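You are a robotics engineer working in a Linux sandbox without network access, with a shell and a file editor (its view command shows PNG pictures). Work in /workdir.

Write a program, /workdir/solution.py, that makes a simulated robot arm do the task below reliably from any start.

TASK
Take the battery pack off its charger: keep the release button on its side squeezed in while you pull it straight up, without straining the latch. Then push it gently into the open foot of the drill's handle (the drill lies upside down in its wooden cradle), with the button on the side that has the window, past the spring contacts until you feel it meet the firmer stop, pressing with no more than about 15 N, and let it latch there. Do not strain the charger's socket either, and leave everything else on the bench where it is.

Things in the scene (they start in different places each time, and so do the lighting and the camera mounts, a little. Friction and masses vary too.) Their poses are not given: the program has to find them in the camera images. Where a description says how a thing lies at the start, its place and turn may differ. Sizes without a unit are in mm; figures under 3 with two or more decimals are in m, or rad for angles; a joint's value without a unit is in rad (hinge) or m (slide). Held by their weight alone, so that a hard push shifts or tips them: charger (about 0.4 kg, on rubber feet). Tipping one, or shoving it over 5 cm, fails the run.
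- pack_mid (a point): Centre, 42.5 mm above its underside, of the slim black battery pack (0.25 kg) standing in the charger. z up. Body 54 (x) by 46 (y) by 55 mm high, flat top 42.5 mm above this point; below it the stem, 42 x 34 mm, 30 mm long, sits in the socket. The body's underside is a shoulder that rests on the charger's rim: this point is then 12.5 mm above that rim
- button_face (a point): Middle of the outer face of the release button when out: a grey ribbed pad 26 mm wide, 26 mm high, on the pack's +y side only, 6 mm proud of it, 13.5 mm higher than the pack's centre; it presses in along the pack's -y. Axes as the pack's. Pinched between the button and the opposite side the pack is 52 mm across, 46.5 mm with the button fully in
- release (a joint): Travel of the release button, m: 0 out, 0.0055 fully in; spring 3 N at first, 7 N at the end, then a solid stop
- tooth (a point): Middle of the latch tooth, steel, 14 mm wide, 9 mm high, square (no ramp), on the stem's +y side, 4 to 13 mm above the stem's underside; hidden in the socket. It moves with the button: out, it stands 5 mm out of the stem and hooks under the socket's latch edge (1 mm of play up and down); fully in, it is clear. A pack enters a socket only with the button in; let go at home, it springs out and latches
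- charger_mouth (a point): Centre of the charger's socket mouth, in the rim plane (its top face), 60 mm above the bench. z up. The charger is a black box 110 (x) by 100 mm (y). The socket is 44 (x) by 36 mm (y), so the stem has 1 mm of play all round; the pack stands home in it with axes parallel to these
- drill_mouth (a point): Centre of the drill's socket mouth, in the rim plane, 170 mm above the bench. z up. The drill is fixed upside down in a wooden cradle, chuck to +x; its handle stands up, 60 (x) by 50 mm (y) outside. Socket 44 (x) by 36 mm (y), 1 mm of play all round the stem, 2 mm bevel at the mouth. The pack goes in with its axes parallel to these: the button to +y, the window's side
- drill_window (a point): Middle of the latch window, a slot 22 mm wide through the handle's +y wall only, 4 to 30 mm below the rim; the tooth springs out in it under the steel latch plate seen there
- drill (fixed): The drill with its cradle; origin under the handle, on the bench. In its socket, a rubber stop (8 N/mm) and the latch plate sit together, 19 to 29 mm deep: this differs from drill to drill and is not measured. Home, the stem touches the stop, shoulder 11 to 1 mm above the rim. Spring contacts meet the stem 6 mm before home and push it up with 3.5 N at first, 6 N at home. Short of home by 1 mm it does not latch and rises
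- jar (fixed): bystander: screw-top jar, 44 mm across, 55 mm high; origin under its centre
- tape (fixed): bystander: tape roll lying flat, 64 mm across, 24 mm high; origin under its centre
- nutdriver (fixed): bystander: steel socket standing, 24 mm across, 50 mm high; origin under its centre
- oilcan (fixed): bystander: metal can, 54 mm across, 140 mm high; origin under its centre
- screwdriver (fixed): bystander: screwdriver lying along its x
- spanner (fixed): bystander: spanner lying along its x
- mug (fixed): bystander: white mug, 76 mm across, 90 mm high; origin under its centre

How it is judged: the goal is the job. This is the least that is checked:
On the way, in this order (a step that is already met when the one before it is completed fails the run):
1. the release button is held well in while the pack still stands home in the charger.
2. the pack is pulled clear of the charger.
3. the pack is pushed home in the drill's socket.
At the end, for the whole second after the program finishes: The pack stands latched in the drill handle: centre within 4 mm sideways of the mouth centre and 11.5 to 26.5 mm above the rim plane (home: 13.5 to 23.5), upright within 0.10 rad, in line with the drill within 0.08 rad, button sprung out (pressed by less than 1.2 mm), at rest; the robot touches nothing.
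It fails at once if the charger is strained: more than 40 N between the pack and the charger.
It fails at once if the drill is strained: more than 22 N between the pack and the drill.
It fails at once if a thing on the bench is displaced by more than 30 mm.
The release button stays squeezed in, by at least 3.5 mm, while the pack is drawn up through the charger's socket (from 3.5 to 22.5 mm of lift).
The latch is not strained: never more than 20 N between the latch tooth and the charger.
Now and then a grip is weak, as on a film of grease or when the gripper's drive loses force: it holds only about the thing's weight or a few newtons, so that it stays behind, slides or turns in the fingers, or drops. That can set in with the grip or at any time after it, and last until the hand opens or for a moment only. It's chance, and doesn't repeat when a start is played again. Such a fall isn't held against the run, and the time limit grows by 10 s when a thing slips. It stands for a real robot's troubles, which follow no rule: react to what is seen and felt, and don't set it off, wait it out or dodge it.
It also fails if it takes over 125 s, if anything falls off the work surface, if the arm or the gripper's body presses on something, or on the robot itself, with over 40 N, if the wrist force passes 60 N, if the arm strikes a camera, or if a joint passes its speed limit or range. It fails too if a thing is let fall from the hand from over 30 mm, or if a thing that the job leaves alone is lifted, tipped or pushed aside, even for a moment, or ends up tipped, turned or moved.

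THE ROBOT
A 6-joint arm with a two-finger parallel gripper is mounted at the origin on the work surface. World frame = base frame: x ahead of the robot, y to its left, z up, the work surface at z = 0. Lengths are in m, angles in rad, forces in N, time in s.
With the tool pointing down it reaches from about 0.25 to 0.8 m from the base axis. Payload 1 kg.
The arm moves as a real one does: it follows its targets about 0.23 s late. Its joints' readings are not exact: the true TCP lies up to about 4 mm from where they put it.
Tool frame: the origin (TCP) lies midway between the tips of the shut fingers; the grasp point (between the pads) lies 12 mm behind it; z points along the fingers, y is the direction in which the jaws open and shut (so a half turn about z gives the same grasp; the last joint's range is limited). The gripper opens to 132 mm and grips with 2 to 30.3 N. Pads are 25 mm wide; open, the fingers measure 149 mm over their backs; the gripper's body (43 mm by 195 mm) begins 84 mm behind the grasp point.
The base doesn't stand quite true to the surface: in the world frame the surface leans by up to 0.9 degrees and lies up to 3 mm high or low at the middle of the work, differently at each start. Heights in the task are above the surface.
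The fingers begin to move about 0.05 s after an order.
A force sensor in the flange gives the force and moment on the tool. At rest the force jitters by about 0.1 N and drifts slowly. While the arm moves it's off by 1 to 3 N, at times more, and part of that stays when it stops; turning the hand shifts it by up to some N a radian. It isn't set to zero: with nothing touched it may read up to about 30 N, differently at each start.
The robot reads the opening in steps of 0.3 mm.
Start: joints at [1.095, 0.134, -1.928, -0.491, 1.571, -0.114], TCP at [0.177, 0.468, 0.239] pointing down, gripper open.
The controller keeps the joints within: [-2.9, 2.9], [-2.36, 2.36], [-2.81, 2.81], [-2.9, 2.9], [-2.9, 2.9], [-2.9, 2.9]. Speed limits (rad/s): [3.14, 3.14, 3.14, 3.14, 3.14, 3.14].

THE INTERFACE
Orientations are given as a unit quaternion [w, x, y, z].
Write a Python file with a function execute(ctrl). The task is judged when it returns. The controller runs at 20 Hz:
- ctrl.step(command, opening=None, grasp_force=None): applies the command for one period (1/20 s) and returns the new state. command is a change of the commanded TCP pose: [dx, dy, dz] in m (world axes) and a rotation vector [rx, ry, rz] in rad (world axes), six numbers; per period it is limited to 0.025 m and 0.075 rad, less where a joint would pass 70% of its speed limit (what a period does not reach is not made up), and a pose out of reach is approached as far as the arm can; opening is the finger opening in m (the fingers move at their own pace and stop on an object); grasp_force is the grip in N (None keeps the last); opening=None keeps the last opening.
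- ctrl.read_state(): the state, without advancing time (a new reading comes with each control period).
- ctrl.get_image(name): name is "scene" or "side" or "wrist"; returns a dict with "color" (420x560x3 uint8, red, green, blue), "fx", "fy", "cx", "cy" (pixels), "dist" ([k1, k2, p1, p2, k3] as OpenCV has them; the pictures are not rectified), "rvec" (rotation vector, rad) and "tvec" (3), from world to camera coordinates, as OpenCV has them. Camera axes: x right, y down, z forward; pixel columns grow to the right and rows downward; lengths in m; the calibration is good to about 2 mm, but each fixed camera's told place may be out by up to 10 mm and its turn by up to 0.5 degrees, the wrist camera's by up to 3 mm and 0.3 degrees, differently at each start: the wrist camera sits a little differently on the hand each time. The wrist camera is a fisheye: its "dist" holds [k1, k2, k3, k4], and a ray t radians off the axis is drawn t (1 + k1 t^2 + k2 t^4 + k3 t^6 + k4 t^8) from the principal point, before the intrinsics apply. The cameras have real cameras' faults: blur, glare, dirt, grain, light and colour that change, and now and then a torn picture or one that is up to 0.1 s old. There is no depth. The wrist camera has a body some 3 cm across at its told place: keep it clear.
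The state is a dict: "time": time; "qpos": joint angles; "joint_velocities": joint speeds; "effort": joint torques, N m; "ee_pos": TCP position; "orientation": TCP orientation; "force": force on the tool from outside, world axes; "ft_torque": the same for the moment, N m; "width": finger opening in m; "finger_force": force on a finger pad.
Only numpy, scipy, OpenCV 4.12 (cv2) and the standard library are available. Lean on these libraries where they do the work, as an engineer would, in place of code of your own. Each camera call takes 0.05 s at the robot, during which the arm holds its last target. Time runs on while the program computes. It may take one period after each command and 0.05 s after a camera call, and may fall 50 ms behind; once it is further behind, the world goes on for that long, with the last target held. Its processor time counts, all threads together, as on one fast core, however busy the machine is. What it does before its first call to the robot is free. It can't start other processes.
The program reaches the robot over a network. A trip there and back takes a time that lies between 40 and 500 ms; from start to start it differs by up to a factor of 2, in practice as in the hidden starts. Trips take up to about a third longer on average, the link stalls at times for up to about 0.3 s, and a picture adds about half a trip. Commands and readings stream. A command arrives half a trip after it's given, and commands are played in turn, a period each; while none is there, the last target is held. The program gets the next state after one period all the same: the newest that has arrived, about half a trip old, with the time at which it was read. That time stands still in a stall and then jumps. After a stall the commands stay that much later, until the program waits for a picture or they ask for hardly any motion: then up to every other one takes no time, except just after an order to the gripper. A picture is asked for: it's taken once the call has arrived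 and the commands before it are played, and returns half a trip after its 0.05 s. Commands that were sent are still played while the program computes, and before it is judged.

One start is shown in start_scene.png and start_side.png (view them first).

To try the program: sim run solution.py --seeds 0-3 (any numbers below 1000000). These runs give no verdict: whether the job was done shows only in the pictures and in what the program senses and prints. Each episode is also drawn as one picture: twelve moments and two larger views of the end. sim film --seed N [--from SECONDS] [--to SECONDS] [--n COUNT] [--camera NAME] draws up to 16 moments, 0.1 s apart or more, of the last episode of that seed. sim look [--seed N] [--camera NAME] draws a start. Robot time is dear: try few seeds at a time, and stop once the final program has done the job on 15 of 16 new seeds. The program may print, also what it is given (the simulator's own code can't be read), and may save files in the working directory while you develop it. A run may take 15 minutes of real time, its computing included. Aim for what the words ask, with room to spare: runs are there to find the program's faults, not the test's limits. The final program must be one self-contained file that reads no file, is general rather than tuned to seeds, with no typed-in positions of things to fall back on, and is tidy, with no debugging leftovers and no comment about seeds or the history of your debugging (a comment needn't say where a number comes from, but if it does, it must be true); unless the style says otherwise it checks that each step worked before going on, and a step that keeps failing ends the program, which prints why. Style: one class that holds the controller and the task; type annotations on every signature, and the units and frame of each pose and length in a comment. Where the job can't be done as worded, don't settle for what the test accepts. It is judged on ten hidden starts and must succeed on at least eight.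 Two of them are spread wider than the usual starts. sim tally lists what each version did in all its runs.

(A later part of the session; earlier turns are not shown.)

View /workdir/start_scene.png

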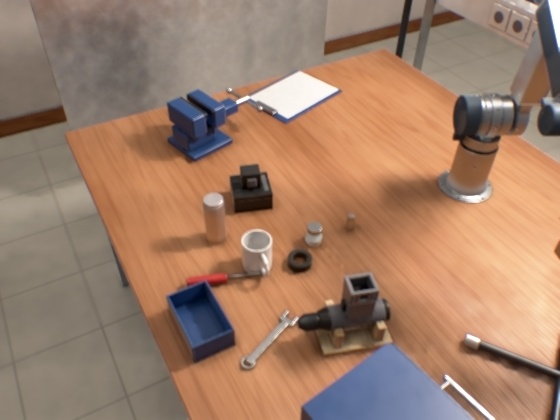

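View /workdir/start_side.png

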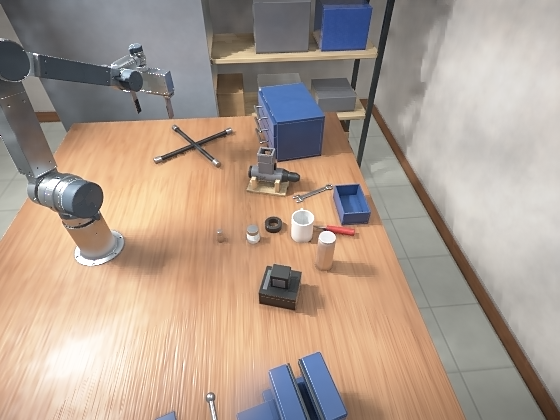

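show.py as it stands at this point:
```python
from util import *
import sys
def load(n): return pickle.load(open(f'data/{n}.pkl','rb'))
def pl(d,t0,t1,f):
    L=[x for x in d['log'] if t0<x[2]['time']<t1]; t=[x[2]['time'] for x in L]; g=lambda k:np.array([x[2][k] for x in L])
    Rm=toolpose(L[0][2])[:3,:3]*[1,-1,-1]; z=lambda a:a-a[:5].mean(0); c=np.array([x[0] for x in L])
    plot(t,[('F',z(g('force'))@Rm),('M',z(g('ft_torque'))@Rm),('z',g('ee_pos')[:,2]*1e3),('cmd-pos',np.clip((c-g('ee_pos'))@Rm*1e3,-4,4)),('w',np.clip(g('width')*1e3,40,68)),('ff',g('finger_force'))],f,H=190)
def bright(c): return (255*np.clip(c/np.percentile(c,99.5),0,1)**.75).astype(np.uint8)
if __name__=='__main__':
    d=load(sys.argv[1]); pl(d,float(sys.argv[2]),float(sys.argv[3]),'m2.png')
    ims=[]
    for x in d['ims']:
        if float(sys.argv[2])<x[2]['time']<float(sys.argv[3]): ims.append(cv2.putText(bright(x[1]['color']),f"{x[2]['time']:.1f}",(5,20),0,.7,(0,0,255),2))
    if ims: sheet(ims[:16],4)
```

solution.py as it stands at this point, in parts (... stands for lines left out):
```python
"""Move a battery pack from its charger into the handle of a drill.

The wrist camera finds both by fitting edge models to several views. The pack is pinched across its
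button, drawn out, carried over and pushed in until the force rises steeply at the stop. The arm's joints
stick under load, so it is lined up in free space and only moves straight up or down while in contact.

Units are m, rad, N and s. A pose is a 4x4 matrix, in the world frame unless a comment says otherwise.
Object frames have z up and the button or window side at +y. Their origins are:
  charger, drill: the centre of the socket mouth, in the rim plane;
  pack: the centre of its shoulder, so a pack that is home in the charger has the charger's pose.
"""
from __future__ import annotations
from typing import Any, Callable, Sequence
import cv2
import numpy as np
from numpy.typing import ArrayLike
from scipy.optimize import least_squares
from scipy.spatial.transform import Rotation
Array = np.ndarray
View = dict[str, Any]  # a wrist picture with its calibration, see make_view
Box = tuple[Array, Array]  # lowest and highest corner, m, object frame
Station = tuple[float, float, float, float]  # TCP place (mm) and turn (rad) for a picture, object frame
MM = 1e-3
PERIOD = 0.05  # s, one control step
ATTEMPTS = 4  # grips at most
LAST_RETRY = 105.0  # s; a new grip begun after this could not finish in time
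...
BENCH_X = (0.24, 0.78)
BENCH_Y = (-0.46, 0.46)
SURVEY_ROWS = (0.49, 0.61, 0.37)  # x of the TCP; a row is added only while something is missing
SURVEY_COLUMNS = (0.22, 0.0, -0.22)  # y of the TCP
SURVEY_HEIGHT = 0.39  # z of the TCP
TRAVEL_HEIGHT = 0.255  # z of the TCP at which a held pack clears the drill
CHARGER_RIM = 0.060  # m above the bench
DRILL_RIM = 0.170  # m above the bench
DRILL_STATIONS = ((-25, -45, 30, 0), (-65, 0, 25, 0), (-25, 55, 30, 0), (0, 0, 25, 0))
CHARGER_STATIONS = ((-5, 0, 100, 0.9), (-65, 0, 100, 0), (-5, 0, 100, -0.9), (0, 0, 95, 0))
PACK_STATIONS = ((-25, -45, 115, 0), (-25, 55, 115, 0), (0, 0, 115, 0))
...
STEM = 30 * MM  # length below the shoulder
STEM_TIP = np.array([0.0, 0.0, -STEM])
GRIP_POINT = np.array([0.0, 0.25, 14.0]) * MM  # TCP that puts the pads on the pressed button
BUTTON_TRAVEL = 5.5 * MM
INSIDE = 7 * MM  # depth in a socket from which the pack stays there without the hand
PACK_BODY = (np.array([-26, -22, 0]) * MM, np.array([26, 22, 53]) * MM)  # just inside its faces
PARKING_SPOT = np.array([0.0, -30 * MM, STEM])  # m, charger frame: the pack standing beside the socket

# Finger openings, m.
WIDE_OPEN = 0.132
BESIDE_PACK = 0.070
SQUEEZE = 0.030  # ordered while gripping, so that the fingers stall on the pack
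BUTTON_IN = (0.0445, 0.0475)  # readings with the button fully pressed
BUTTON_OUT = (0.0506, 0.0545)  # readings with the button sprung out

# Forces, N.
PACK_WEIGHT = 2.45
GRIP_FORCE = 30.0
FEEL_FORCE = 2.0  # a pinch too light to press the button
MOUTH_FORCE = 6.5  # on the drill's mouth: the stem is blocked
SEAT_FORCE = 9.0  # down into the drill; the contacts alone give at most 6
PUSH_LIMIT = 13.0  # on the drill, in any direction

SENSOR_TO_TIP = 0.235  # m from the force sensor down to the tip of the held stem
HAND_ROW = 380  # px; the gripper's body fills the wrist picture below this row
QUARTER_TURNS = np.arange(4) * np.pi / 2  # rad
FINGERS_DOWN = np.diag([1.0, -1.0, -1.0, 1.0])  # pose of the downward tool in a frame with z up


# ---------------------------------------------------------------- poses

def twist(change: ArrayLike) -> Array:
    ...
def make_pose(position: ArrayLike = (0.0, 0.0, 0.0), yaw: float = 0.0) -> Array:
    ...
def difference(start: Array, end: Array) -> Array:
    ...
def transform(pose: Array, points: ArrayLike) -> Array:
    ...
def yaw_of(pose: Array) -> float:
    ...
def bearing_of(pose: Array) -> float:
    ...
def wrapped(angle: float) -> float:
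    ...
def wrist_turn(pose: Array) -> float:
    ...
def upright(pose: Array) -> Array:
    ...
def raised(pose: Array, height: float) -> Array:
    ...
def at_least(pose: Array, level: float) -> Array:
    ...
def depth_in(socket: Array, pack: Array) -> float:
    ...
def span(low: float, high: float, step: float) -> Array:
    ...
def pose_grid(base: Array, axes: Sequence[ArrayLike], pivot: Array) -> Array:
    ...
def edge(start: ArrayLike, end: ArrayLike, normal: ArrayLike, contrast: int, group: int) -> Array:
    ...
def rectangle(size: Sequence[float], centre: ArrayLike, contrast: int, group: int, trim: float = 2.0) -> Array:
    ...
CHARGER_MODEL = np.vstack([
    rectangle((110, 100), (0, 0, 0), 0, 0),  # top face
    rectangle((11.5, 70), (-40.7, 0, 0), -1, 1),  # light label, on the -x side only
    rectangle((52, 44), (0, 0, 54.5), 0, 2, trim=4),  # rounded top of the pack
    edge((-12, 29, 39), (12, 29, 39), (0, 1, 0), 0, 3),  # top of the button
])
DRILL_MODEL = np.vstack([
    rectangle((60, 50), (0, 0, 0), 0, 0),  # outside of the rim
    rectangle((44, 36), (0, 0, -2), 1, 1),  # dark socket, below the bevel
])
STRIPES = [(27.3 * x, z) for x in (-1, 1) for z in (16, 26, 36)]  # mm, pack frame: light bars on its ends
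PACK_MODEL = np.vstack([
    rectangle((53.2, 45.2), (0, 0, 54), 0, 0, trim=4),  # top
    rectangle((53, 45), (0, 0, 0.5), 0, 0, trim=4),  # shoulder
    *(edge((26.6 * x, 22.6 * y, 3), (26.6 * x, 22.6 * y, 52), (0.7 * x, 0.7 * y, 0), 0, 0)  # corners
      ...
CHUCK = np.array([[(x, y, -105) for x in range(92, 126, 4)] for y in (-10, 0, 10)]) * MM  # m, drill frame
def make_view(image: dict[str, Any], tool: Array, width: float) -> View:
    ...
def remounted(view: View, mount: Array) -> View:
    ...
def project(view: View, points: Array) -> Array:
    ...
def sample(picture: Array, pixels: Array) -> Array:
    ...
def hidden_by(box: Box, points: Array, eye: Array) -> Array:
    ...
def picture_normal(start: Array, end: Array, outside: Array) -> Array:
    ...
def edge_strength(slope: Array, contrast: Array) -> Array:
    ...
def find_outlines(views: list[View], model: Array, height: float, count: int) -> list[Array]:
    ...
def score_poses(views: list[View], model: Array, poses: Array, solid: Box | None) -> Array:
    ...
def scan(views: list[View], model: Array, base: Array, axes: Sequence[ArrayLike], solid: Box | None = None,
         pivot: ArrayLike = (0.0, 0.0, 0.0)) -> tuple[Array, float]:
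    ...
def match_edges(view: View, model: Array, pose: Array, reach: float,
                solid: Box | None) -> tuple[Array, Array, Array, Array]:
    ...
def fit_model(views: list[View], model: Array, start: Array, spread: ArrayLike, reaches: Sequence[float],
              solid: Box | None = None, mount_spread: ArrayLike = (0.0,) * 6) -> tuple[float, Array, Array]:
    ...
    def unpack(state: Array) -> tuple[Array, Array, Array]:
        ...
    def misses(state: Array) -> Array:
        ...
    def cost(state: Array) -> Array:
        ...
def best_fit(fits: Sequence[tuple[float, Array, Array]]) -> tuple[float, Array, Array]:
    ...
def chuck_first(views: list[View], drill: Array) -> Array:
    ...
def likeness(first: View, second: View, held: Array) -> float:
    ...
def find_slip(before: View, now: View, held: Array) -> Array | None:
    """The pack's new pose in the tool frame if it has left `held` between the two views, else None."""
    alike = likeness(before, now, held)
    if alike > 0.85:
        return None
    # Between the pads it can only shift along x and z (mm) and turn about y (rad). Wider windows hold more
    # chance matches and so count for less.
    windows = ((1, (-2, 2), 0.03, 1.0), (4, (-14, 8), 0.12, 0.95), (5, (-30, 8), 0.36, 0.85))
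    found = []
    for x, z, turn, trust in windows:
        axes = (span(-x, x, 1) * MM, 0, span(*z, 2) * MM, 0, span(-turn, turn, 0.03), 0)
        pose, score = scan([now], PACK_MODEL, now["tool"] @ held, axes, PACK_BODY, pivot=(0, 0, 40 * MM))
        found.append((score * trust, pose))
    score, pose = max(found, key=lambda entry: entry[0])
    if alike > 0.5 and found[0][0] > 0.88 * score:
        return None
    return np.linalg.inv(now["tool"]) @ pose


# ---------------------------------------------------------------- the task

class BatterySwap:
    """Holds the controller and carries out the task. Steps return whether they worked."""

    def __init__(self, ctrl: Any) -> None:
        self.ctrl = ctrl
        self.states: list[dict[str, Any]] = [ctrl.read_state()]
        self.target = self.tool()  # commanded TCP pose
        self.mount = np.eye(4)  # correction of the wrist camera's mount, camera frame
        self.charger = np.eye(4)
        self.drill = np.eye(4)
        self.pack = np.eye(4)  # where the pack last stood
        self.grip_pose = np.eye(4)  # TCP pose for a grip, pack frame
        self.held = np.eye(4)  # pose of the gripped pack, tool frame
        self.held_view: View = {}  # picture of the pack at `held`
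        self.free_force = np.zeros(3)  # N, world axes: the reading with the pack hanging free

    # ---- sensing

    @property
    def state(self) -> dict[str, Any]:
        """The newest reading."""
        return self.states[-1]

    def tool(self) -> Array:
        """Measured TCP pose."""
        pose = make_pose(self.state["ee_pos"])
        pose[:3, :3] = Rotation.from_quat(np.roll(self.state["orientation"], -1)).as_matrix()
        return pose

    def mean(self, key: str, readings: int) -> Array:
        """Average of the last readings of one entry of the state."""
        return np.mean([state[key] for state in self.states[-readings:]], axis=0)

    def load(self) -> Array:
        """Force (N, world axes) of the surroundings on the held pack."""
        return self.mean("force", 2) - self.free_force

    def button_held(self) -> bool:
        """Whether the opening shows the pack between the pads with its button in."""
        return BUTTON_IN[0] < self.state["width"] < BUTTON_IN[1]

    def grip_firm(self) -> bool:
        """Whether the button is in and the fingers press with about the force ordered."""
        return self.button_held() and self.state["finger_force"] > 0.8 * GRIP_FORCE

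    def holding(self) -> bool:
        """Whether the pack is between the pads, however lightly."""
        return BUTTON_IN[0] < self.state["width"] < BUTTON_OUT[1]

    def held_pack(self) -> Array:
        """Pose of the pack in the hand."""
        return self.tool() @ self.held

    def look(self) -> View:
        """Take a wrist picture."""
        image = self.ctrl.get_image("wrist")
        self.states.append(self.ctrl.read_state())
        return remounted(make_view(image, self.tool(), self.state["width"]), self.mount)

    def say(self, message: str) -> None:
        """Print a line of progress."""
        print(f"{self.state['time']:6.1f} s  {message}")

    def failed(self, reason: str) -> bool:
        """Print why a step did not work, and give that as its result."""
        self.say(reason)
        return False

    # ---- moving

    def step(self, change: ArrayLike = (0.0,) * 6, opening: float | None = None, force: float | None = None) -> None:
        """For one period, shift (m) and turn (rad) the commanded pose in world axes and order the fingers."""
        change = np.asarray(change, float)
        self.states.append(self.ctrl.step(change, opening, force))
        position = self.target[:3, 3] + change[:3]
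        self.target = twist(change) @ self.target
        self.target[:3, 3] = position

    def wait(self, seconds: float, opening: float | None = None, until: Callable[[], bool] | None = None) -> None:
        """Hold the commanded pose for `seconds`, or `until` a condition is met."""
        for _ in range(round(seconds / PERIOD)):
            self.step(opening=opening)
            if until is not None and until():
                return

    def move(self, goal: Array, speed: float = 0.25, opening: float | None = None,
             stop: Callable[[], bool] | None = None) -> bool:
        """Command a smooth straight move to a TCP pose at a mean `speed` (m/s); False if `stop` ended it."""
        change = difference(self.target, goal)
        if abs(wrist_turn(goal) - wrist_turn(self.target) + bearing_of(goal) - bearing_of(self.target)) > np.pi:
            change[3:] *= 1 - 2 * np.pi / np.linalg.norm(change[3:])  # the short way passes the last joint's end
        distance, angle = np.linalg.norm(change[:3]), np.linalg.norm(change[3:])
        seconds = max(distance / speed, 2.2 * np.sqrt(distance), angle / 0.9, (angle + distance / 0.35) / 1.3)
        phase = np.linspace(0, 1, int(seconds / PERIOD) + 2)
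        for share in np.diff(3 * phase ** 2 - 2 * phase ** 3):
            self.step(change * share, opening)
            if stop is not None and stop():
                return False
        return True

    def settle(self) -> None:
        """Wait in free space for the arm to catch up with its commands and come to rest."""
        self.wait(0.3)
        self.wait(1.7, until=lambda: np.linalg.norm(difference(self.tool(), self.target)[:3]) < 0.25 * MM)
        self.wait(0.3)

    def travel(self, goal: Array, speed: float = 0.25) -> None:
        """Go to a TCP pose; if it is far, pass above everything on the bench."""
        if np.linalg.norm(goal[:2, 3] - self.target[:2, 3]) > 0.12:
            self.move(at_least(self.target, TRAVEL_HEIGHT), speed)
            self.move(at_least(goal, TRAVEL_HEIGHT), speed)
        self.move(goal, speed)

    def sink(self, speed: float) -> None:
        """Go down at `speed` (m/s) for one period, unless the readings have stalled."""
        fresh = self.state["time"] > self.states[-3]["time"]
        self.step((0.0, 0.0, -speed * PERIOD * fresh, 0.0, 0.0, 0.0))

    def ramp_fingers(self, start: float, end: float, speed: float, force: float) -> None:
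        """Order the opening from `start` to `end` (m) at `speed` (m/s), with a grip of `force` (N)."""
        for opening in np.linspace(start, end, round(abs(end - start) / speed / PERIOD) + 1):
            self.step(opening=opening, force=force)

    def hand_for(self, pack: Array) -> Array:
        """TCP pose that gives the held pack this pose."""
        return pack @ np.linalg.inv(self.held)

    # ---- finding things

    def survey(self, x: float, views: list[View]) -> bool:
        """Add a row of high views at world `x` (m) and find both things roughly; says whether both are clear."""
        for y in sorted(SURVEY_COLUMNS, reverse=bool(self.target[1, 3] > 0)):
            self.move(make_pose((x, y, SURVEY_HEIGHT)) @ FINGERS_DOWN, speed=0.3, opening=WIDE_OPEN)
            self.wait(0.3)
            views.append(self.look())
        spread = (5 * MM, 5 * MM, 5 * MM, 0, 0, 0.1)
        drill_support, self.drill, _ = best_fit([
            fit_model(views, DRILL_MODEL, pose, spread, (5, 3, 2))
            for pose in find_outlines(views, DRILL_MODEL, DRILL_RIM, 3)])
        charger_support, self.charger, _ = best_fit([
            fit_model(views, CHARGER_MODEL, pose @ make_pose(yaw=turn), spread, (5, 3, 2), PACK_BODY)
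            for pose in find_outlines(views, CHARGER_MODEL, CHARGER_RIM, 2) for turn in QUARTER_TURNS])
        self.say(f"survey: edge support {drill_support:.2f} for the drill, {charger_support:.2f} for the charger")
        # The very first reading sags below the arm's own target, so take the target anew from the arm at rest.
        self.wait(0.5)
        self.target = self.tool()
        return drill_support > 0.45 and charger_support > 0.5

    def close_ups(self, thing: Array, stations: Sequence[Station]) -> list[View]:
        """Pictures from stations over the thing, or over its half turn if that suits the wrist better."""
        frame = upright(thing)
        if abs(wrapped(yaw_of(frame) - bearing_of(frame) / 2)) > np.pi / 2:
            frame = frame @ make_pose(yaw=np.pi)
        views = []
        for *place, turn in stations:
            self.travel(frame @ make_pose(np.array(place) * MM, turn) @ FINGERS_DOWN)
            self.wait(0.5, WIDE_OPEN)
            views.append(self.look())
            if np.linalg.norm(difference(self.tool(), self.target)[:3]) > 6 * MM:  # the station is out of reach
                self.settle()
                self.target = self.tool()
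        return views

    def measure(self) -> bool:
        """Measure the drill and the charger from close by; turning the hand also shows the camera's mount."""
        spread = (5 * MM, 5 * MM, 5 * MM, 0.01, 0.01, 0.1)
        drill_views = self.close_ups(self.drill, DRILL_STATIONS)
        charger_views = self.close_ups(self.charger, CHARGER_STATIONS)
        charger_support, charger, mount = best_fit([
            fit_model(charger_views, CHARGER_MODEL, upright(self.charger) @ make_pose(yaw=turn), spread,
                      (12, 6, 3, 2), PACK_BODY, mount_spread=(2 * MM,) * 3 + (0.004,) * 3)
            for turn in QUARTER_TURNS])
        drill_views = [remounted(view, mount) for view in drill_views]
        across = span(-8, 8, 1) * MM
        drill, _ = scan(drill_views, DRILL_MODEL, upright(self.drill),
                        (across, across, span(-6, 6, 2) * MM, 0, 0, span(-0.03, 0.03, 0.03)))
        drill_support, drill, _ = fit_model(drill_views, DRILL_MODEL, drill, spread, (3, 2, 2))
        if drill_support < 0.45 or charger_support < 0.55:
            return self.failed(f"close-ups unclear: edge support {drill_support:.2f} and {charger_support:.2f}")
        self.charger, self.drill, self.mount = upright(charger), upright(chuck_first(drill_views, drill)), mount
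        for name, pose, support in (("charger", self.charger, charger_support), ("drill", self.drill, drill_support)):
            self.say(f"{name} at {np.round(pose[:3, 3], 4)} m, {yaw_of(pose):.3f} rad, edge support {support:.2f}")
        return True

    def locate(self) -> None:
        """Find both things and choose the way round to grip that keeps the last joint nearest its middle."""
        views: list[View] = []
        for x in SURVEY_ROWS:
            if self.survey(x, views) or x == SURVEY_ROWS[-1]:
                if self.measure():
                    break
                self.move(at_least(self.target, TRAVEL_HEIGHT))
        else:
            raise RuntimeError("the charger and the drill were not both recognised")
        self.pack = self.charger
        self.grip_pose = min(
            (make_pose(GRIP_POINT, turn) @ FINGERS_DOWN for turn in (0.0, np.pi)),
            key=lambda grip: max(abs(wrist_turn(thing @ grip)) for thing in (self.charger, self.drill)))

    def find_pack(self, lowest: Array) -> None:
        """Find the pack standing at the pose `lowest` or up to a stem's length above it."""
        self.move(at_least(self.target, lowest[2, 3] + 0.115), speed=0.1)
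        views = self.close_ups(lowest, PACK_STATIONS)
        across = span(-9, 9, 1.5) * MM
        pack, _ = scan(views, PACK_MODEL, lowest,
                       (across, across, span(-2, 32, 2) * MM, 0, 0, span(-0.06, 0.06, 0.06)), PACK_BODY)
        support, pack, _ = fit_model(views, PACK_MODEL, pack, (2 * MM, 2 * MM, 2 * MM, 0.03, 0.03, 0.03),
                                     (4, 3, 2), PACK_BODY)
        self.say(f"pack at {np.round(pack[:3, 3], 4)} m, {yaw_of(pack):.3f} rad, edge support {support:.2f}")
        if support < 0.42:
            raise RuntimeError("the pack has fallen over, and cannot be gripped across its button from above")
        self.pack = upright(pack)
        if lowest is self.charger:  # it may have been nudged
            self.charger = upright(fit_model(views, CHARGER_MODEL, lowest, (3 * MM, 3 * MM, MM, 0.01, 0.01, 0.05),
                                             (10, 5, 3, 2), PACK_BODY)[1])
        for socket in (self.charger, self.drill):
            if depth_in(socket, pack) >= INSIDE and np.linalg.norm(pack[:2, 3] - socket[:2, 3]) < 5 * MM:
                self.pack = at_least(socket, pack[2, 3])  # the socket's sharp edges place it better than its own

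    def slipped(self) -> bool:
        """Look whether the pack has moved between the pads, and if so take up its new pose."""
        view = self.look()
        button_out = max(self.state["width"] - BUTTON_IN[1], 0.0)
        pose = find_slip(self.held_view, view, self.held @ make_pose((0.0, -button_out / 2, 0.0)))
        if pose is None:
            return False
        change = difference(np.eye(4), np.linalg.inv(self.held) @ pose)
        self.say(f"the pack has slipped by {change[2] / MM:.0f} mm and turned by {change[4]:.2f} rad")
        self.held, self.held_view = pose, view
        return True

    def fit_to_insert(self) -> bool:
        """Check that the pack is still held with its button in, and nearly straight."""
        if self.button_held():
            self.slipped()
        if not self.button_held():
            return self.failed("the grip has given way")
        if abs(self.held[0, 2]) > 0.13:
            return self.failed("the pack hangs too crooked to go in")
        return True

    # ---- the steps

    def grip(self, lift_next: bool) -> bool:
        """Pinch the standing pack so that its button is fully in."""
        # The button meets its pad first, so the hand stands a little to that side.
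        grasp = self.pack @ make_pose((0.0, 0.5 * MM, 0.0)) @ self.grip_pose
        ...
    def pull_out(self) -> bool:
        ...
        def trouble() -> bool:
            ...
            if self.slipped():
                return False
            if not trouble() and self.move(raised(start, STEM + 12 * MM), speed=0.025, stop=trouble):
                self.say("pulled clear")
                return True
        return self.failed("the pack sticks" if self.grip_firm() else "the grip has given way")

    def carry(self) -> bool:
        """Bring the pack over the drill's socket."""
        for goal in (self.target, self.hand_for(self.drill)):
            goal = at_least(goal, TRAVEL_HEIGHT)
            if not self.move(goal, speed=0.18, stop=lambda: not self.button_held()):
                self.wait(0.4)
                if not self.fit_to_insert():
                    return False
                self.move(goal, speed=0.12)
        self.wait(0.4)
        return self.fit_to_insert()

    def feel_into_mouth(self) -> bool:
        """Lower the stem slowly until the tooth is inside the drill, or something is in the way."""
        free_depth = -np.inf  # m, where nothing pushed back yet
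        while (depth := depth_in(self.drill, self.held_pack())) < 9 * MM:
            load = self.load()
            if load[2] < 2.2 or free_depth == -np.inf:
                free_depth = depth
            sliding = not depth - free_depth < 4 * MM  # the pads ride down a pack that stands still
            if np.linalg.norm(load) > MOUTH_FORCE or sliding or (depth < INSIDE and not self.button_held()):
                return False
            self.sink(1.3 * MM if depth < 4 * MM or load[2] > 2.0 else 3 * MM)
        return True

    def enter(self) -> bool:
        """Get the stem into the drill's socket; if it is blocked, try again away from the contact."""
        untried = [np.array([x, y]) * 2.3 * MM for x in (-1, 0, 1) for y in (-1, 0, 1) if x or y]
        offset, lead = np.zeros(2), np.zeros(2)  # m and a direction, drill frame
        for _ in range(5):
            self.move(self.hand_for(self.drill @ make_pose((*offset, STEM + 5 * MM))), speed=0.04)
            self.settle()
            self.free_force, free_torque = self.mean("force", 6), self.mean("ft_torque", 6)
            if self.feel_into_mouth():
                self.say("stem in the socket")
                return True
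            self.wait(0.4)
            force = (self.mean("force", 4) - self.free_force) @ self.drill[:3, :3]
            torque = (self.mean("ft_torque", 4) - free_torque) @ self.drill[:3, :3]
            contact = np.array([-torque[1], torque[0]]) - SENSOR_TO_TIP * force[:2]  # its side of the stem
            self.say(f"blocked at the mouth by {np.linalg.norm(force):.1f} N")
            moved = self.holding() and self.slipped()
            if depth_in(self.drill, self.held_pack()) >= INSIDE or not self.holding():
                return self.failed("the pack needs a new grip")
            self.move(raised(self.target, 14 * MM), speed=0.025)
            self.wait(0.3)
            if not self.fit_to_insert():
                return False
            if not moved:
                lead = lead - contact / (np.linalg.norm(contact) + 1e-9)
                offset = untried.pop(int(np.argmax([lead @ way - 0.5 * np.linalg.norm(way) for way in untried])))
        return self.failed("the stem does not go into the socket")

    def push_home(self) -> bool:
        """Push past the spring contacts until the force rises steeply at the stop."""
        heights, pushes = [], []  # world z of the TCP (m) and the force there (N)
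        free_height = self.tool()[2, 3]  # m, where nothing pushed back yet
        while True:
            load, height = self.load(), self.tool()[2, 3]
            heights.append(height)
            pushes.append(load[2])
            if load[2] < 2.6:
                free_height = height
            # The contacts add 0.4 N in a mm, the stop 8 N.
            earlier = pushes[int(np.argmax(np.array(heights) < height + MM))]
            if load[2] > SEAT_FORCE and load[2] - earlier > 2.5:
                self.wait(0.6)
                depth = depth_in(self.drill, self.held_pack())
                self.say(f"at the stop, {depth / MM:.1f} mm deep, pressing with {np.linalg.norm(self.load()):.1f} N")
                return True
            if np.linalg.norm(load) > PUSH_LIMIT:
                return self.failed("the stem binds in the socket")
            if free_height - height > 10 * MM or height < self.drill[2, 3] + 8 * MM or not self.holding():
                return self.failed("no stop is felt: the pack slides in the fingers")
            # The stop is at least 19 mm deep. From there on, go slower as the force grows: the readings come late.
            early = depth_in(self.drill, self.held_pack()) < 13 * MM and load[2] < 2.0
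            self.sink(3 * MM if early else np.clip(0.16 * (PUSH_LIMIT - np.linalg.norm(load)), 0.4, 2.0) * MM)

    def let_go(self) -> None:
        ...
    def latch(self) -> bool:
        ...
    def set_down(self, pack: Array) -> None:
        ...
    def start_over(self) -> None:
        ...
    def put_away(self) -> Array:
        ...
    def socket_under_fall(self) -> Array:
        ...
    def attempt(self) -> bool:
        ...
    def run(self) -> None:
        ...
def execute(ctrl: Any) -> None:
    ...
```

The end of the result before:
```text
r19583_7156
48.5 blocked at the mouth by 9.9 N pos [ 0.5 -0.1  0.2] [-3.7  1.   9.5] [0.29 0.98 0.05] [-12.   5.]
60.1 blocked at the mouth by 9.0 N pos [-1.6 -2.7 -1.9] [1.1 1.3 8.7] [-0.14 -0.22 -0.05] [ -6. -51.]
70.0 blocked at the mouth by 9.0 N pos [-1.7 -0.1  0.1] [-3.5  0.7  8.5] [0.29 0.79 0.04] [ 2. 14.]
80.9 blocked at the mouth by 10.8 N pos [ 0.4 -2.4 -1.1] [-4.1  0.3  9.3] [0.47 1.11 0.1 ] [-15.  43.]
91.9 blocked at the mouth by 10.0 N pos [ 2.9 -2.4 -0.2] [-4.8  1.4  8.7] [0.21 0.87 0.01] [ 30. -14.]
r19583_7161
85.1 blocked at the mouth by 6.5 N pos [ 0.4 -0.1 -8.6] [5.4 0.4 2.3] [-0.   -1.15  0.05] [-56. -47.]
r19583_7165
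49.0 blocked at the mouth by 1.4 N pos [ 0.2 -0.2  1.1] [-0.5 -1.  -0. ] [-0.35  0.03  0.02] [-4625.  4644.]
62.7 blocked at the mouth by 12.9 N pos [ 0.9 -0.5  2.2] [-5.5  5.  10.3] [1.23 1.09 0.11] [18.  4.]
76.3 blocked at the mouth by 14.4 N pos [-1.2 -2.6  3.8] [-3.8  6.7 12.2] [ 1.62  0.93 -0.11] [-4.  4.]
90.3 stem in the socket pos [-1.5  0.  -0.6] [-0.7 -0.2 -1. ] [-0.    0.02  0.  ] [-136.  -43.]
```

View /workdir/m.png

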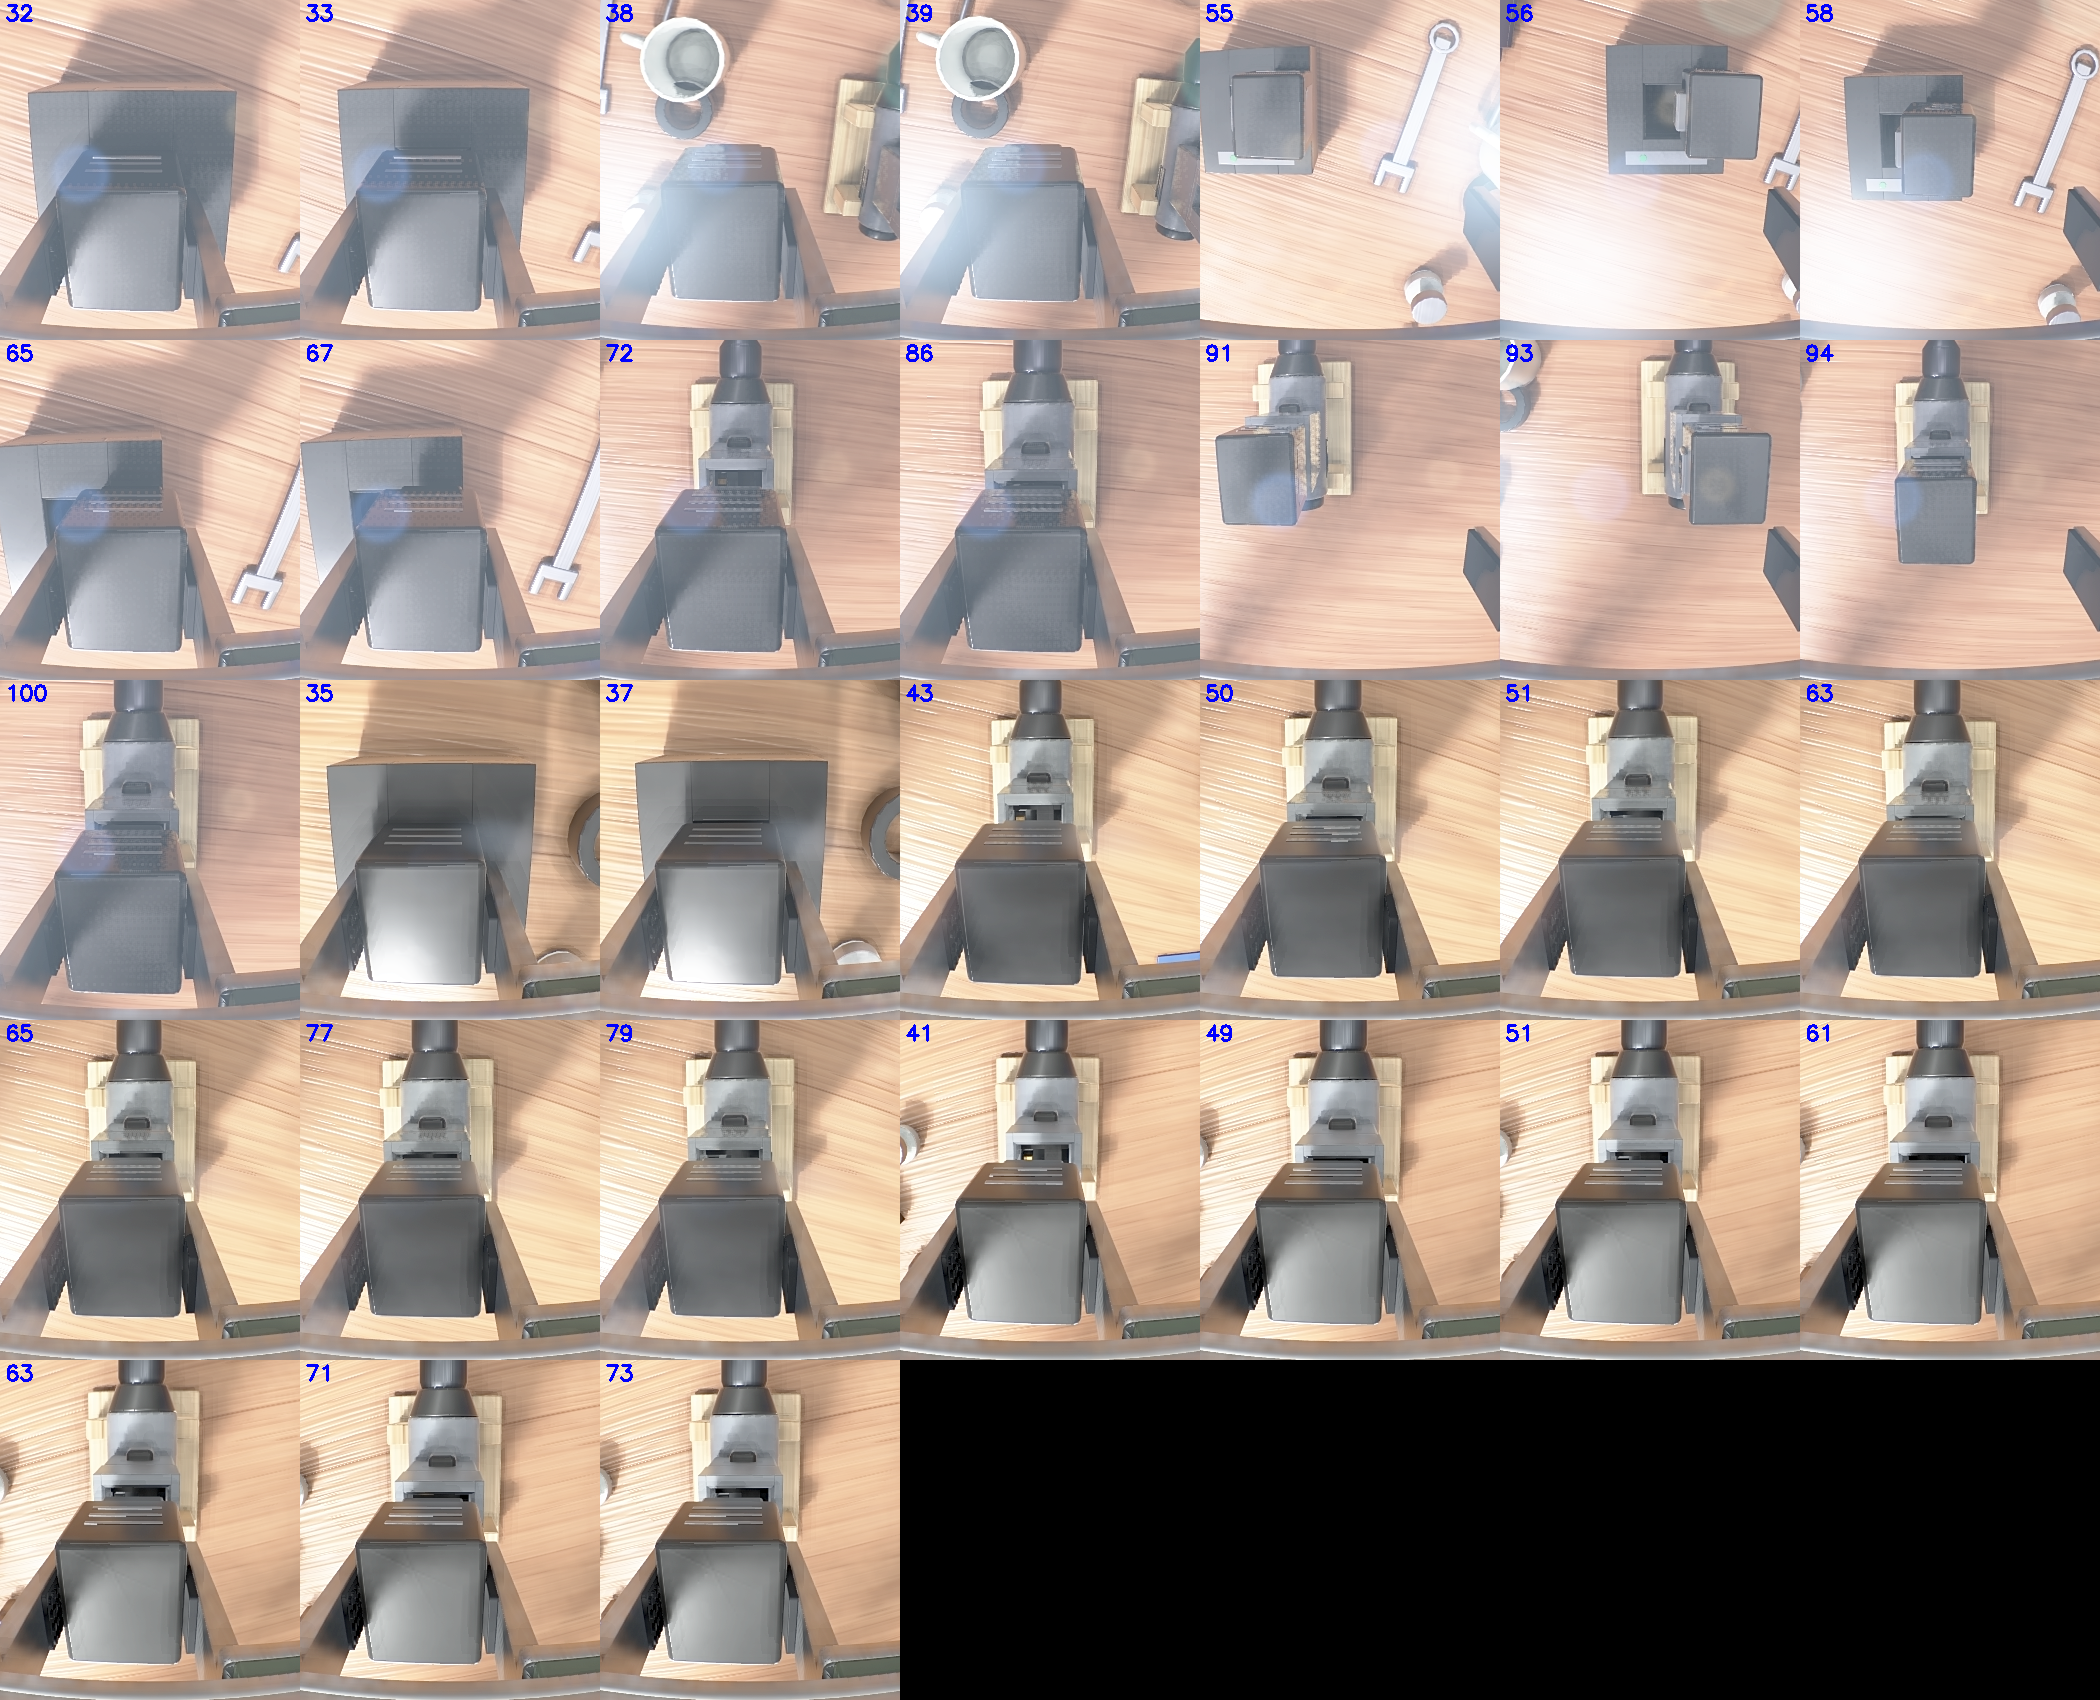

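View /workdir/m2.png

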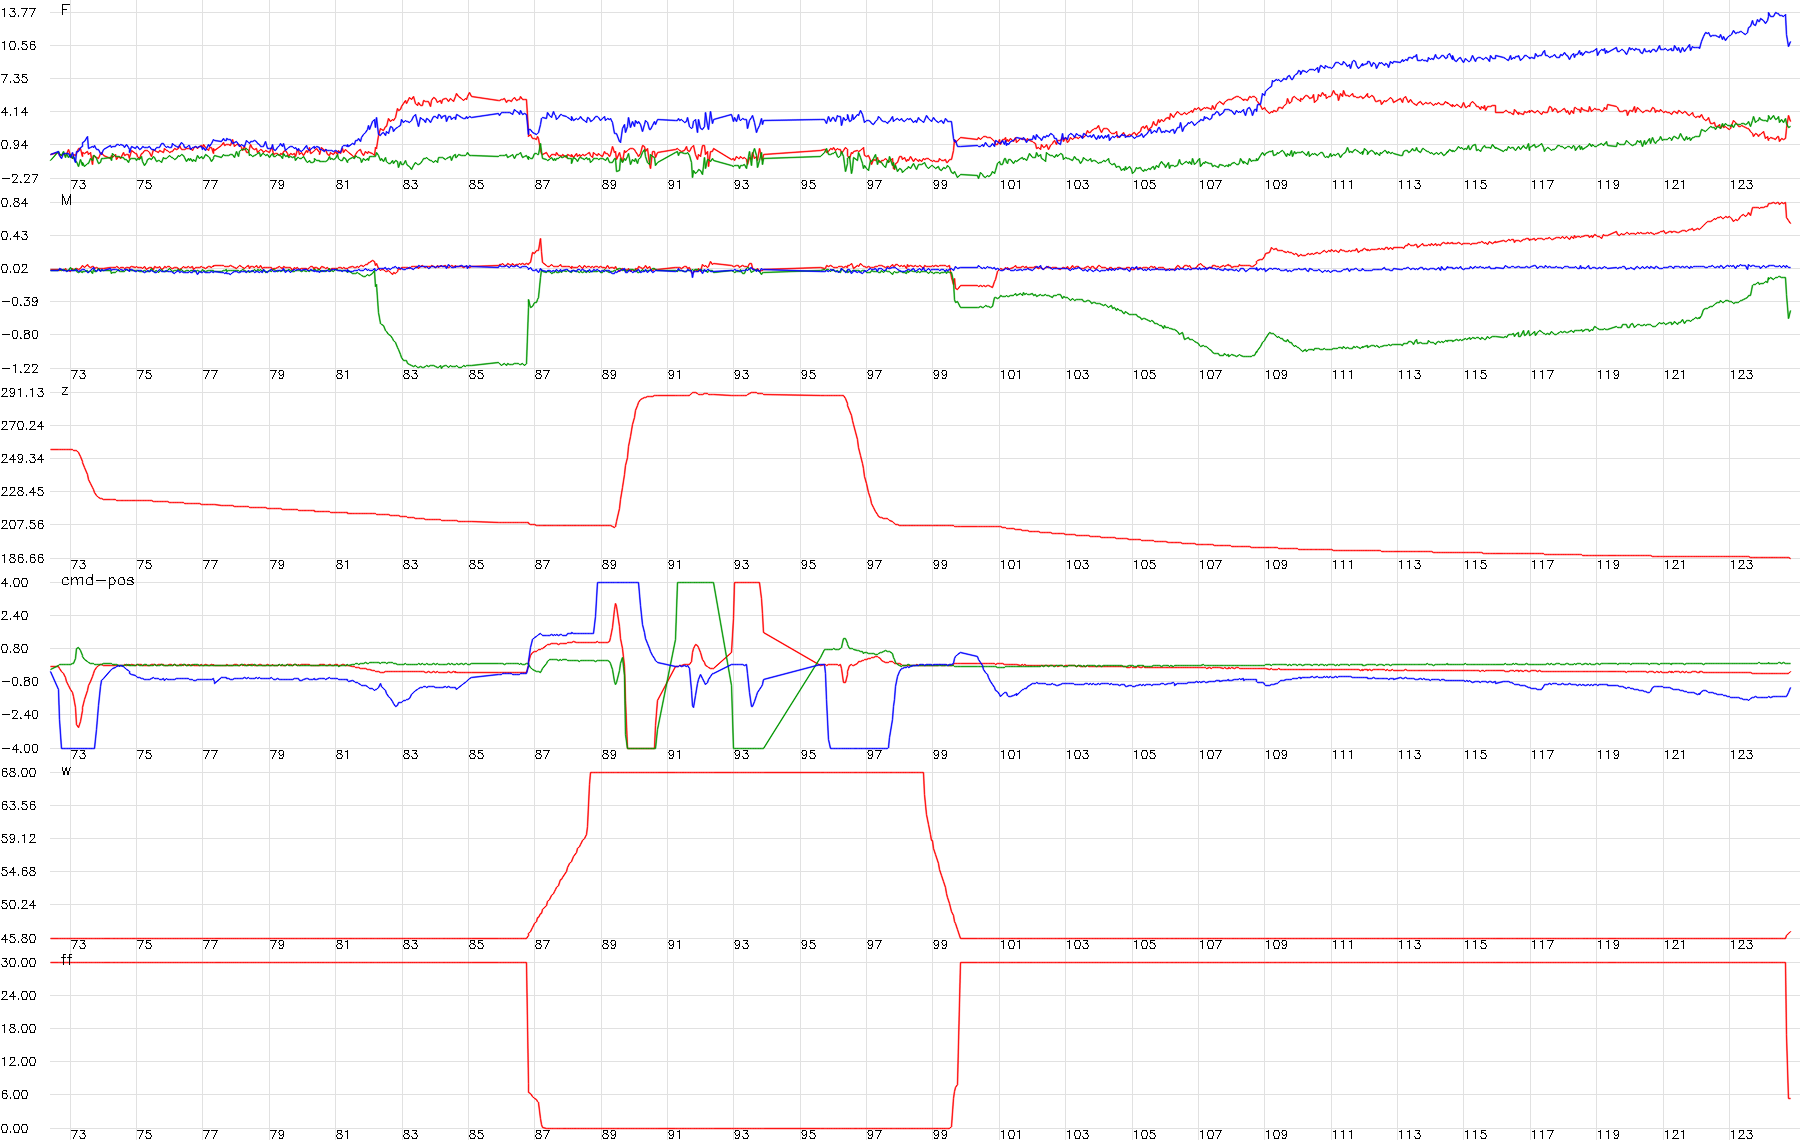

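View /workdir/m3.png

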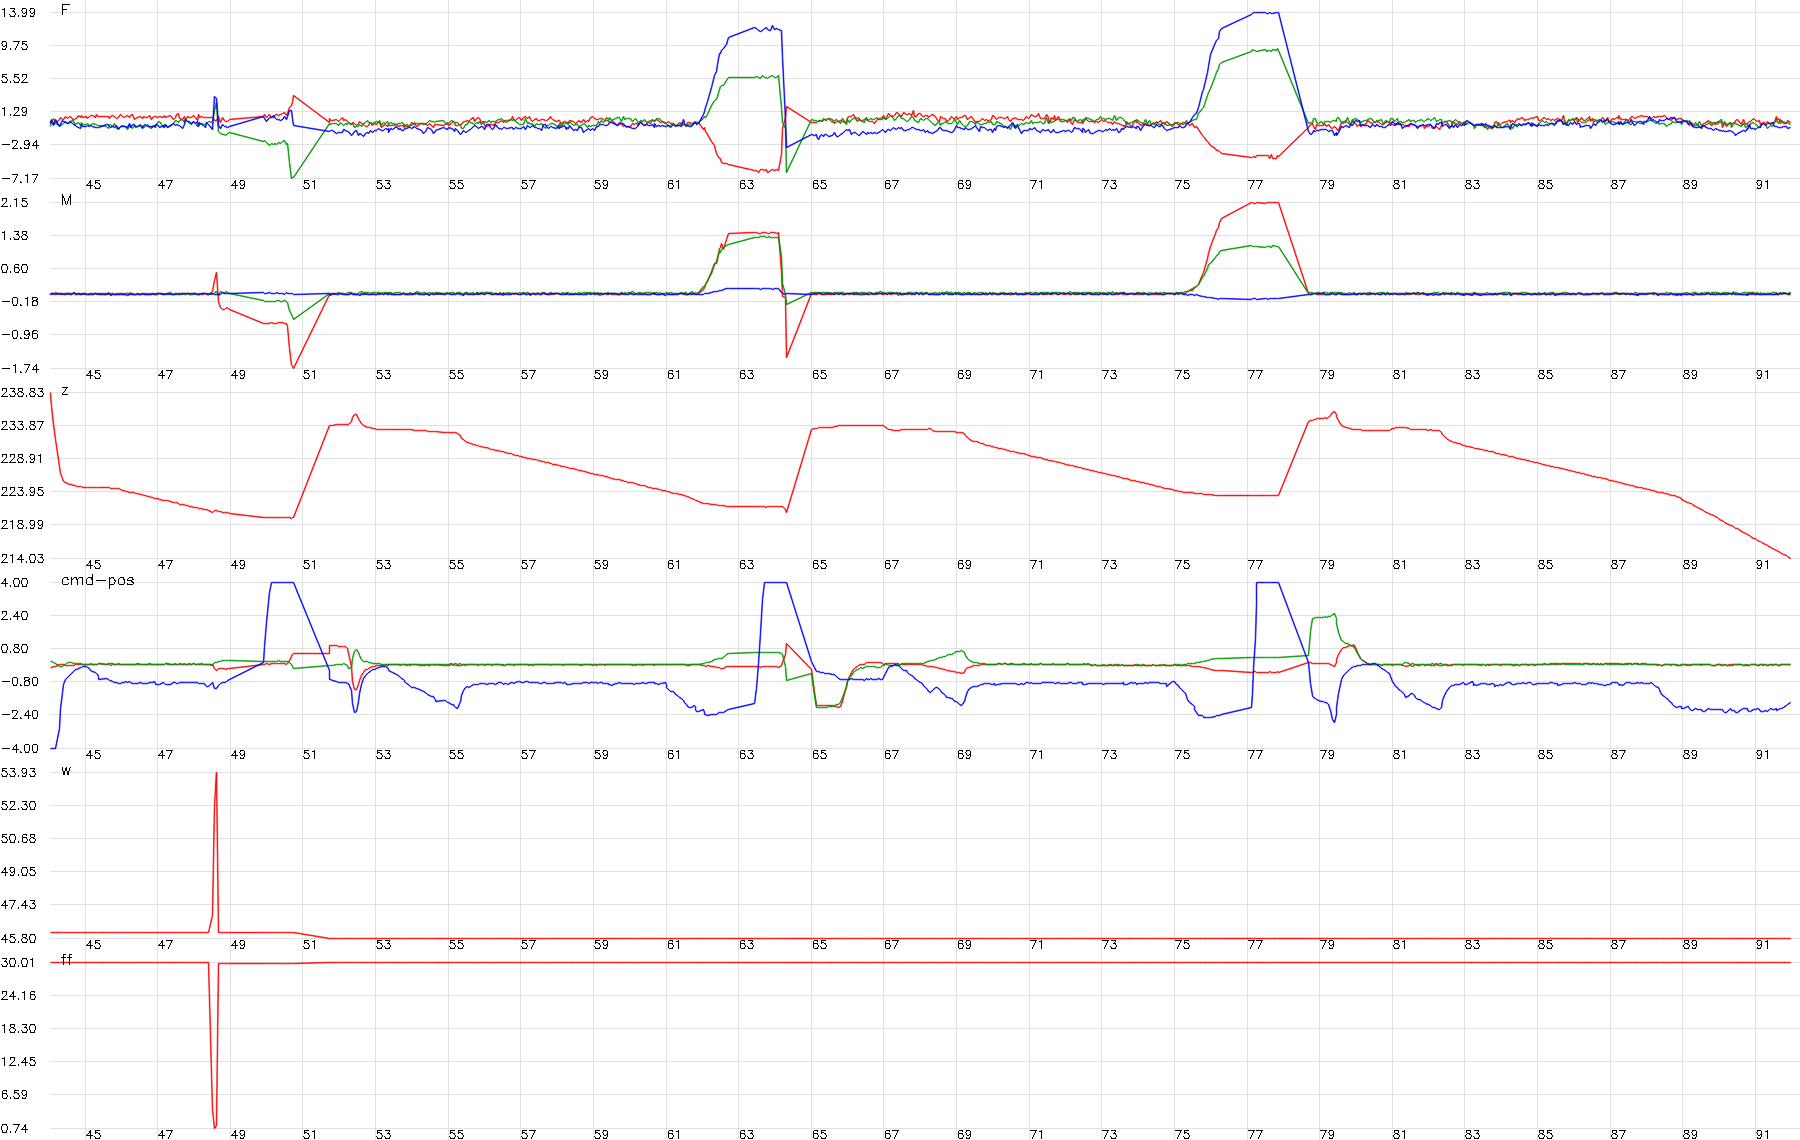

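```bash
cd /workdir; python3 - <<'E'
s=open('solution.py').read()
def rep(a,b):
    global s
    assert s.count(a)==1,a
    s=s.replace(a,b)
a=s.index('    def feel_into_mouth'); b=s.index('    def push_home')
s=s[:a]+'''    def feel_into_mouth(self) -> bool:
        """Lower the stem slowly until the tooth is inside the drill, or something is in the way."""
        free_height = self.tool()[2, 3]  # m, world z of the TCP where nothing pushed back yet
        while depth_in(self.drill, self.held_pack()) < INSIDE:
            load, height = self.load(), self.tool()[2, 3]
            if load[2] < 2.2:
                free_height = height
            sliding = free_height - height > 5 * MM  # the pads ride down a pack that stands still
            if load[2] > MOUTH_FORCE or np.linalg.norm(load) > SEAT_FORCE or sliding or not self.button_held():
                return False
            self.sink(1.3 * MM, give_way=True)
        return True

    def enter(self) -> bool:
        """Get the stem into the drill's socket; if it is blocked, try again a little to one side."""
        offsets = list(ENTRY_OFFSETS)
        gap = 5 * MM  # from the stem's tip down to the rim, where the slow descent begins
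        for _ in ENTRY_OFFSETS:
            self.move(self.hand_for(self.drill @ make_pose((*offsets[0], STEM + gap))), speed=0.04)
            self.settle()
            self.free_force = self.mean("force", 6)
            if self.feel_into_mouth():
                self.say("stem in the socket")
                return True
            self.say(f"blocked at the mouth by {np.linalg.norm(self.load()):.1f} N")
            self.wait(0.3)
            if not (self.holding() and self.slipped()):
                offsets.pop(0)
            depth = depth_in(self.drill, self.held_pack())
            if depth >= INSIDE or not self.holding():
                return self.failed("the pack needs a new grip")
            gap = np.clip(3 * MM - depth, 2 * MM, 8 * MM)
            self.move(raised(self.target, 14 * MM), speed=0.03)
            if not self.fit_to_insert():
                return False
        return self.failed("the stem does not go into the socket")

'''+s[b:]
a=s.index('    def fit_to_insert'); b=s.index('    # ---- the steps')
s=s[:a]+'''    def fit_to_insert(self) -> bool:
        """Check that the pack is still held with its button in, and nearly straight."""
        if not self.button_held():
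            return self.failed("the grip has given way")
        if abs(self.held[0, 2]) > 0.13:
            return self.failed("the pack hangs too crooked to go in")
        return True

'''+s[b:]
a=s.index('    def carry'); b=s.index('    def feel_into_mouth')
s=s[:a]+'''    def carry(self) -> bool:
        """Bring the pack over the drill's socket, and look whether it has kept its place in the hand."""
        for goal in (self.target, self.hand_for(self.drill)):
            goal = at_least(goal, TRAVEL_HEIGHT)
            if not self.move(goal, speed=0.18, stop=lambda: not self.button_held()):
                self.wait(0.4, until=self.button_held)
                if not self.fit_to_insert():
                    return False
                self.move(goal, speed=0.12)
        self.wait(0.4)
        if self.holding():
            self.slipped()
        return self.fit_to_insert()

'''+s[b:]
rep('''    def sink(self, speed: float) -> None:
        """Go down at `speed` (m/s) for one period, unless the readings have stalled."""
        fresh = self.state["time"] > self.states[-3]["time"]
        self.step((0.0, 0.0, -speed * PERIOD * fresh, 0.0, 0.0, 0.0))
''','''    def sink(self, speed: float, give_way: bool = False) -> None:
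        """Go down at `speed` (m/s) for one period, unless the readings have stalled.

        With `give_way` the hand also yields to a sideways load of more than 2 N.
        """
        side = self.load()[:2] * give_way
        drift = np.clip(0.15 * MM * (side - np.clip(side, -2.0, 2.0)), -speed / 2, speed / 2)  # m/s, world axes
        fresh = self.state["time"] > self.states[-3]["time"]
        self.step(np.r_[drift, -speed, 0.0, 0.0, 0.0] * PERIOD * fresh)
''')
rep('''            self.sink(3 * MM if early else np.clip(0.16 * (PUSH_LIMIT - np.linalg.norm(load)), 0.4, 2.0) * MM)
''','''            speed = 3 * MM if early else np.clip(0.16 * (PUSH_LIMIT - np.linalg.norm(load)), 0.5, 2.0) * MM
            self.sink(speed, give_way=True)
''')
rep("SENSOR_TO_TIP = 0.235  # m from the force sensor down to the tip of the held stem\n","")
rep("\n# Finger openings, m.","ENTRY_OFFSETS = np.array([(0, 0), (-2.4, 0), (2.4, 0), (0, 2), (0, -2)]) * MM  # m, drill frame: tries at the mouth\n\n# Finger openings, m.")
rep('''    # Between the pads it can only shift along x and z (mm) and turn about y (rad). Wider windows hold more
    # chance matches and so count for less.
    windows = ((1, (-2, 2), 0.03, 1.0), (4, (-14, 8), 0.12, 0.95), (5, (-30, 8), 0.36, 0.85))
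''','''    # Between the pads it can only shift along x and z (mm) and turn about y (rad). It may have stayed,
    # slid straight, turned a little or turned a lot; the less likely a case, the less its score counts.
    windows = ((1, (-2, 2), 0.015, 1.0), (1, (-30, 8), 0.015, 0.97), (4, (-16, 8), 0.12, 0.87),
               (5, (-16, 8), 0.36, 0.78))
''')
rep("found[0][0] > 0.88 * score","found[0][0] > 0.86 * score")
rep("lined up in free space and only moves straight up or down while in contact.","lined up in free space, and in contact it keeps moving one way.")
open('solution.py','w').write(s)
E
cat > t15.py <<'E'
from show import *
from solution import *
import glob,time
held=np.linalg.inv(make_pose(GRIP_POINT)@FINGERS_DOWN)
for f in sorted(glob.glob('data/r*')):
    d=load(f[5:-4]); V=[(x[2]['time'],remounted(make_view(x[1],toolpose(x[2]),x[2]['width']),d['mount'])) for x in d['ims'][11:] if x[2]['width']<.047]
    o=[]
    for t,v in V[1:]:
        if t>64 and '18506' not in f: break
        p=find_slip(V[0][1],v,held)
        if p is None: o.append(None); continue
        E=np.linalg.inv(d['charger'])@v['tool']@p if '18506' in f else np.linalg.inv(held)@p
        o.append([round(t)]+np.round(np.r_[transform(E,STEM_TIP)[[0,2]]*1e3+[0,30],E[0,2]*100],1).tolist())
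    print(f[5:-4],o)
E
python3 t15.py
```

```text
r18266_10670 [None, None, None]
r18266_10672 [None, None, None]
r18266_10673 [None, None, None]
r18267_10676 [None, None, None]
r18506_17358 [[35, -0.3, 1.1, 0.6], [41, 0.1, -0.9, -0.7], [47, -0.3, -0.9, 0.3], [51, 0.1, -0.2, 0.9], [57, 5.5, -5.2, -11.9], [62, 1.0, -0.3, -0.6], [68, -1.6, -2.7, 1.4], [73, 0.5, -2.6, -1.5]]
r18506_17359 [[34, -0.2, 1.0, 1.5], [40, -0.7, -0.7, 1.3], [45, -0.0, -0.8, 0.6], [50, -0.5, -0.3, 2.1], [55, -9.2, 0.2, 11.7], [60, -0.1, -0.0, 2.0], [65, -0.1, -2.4, -1.5], [70, 0.5, -2.6, -0.3]]
r18556_20556 [None, None, None]
r18556_20557 [None, None, None]
r18556_20560 [None, None, None]
r18556_20563 [None, None, None]
r18590_23861 [None, None, None]
r18596_24544 [None, None, None]
r18598_24635 [None, None, None]
r18598_24638 [None, None, None]
r19452_1010 [None, None]
r19452_1013 [None, None]
r19452_1014 [None, None]
r19452_1015 [[35, -0.5, -16.6, 0.3], [36, -1.2, -18.6, 0.3], None, None, None]
r19583_7156 [None, None, None, None, None, None]
r19583_7160 [None, [61, -0.7, 0.0, 0.6], None]
r19583_7161 [None, [38, 2.4, -7.4, -2.4], [39, 1.1, -8.6, -2.4]]
r19583_7165 [None, None, [50, 0.7, -7.4, -2.4], [51, -0.6, -7.4, 0.3], [63, -0.7, -6.0, 0.6]]
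```

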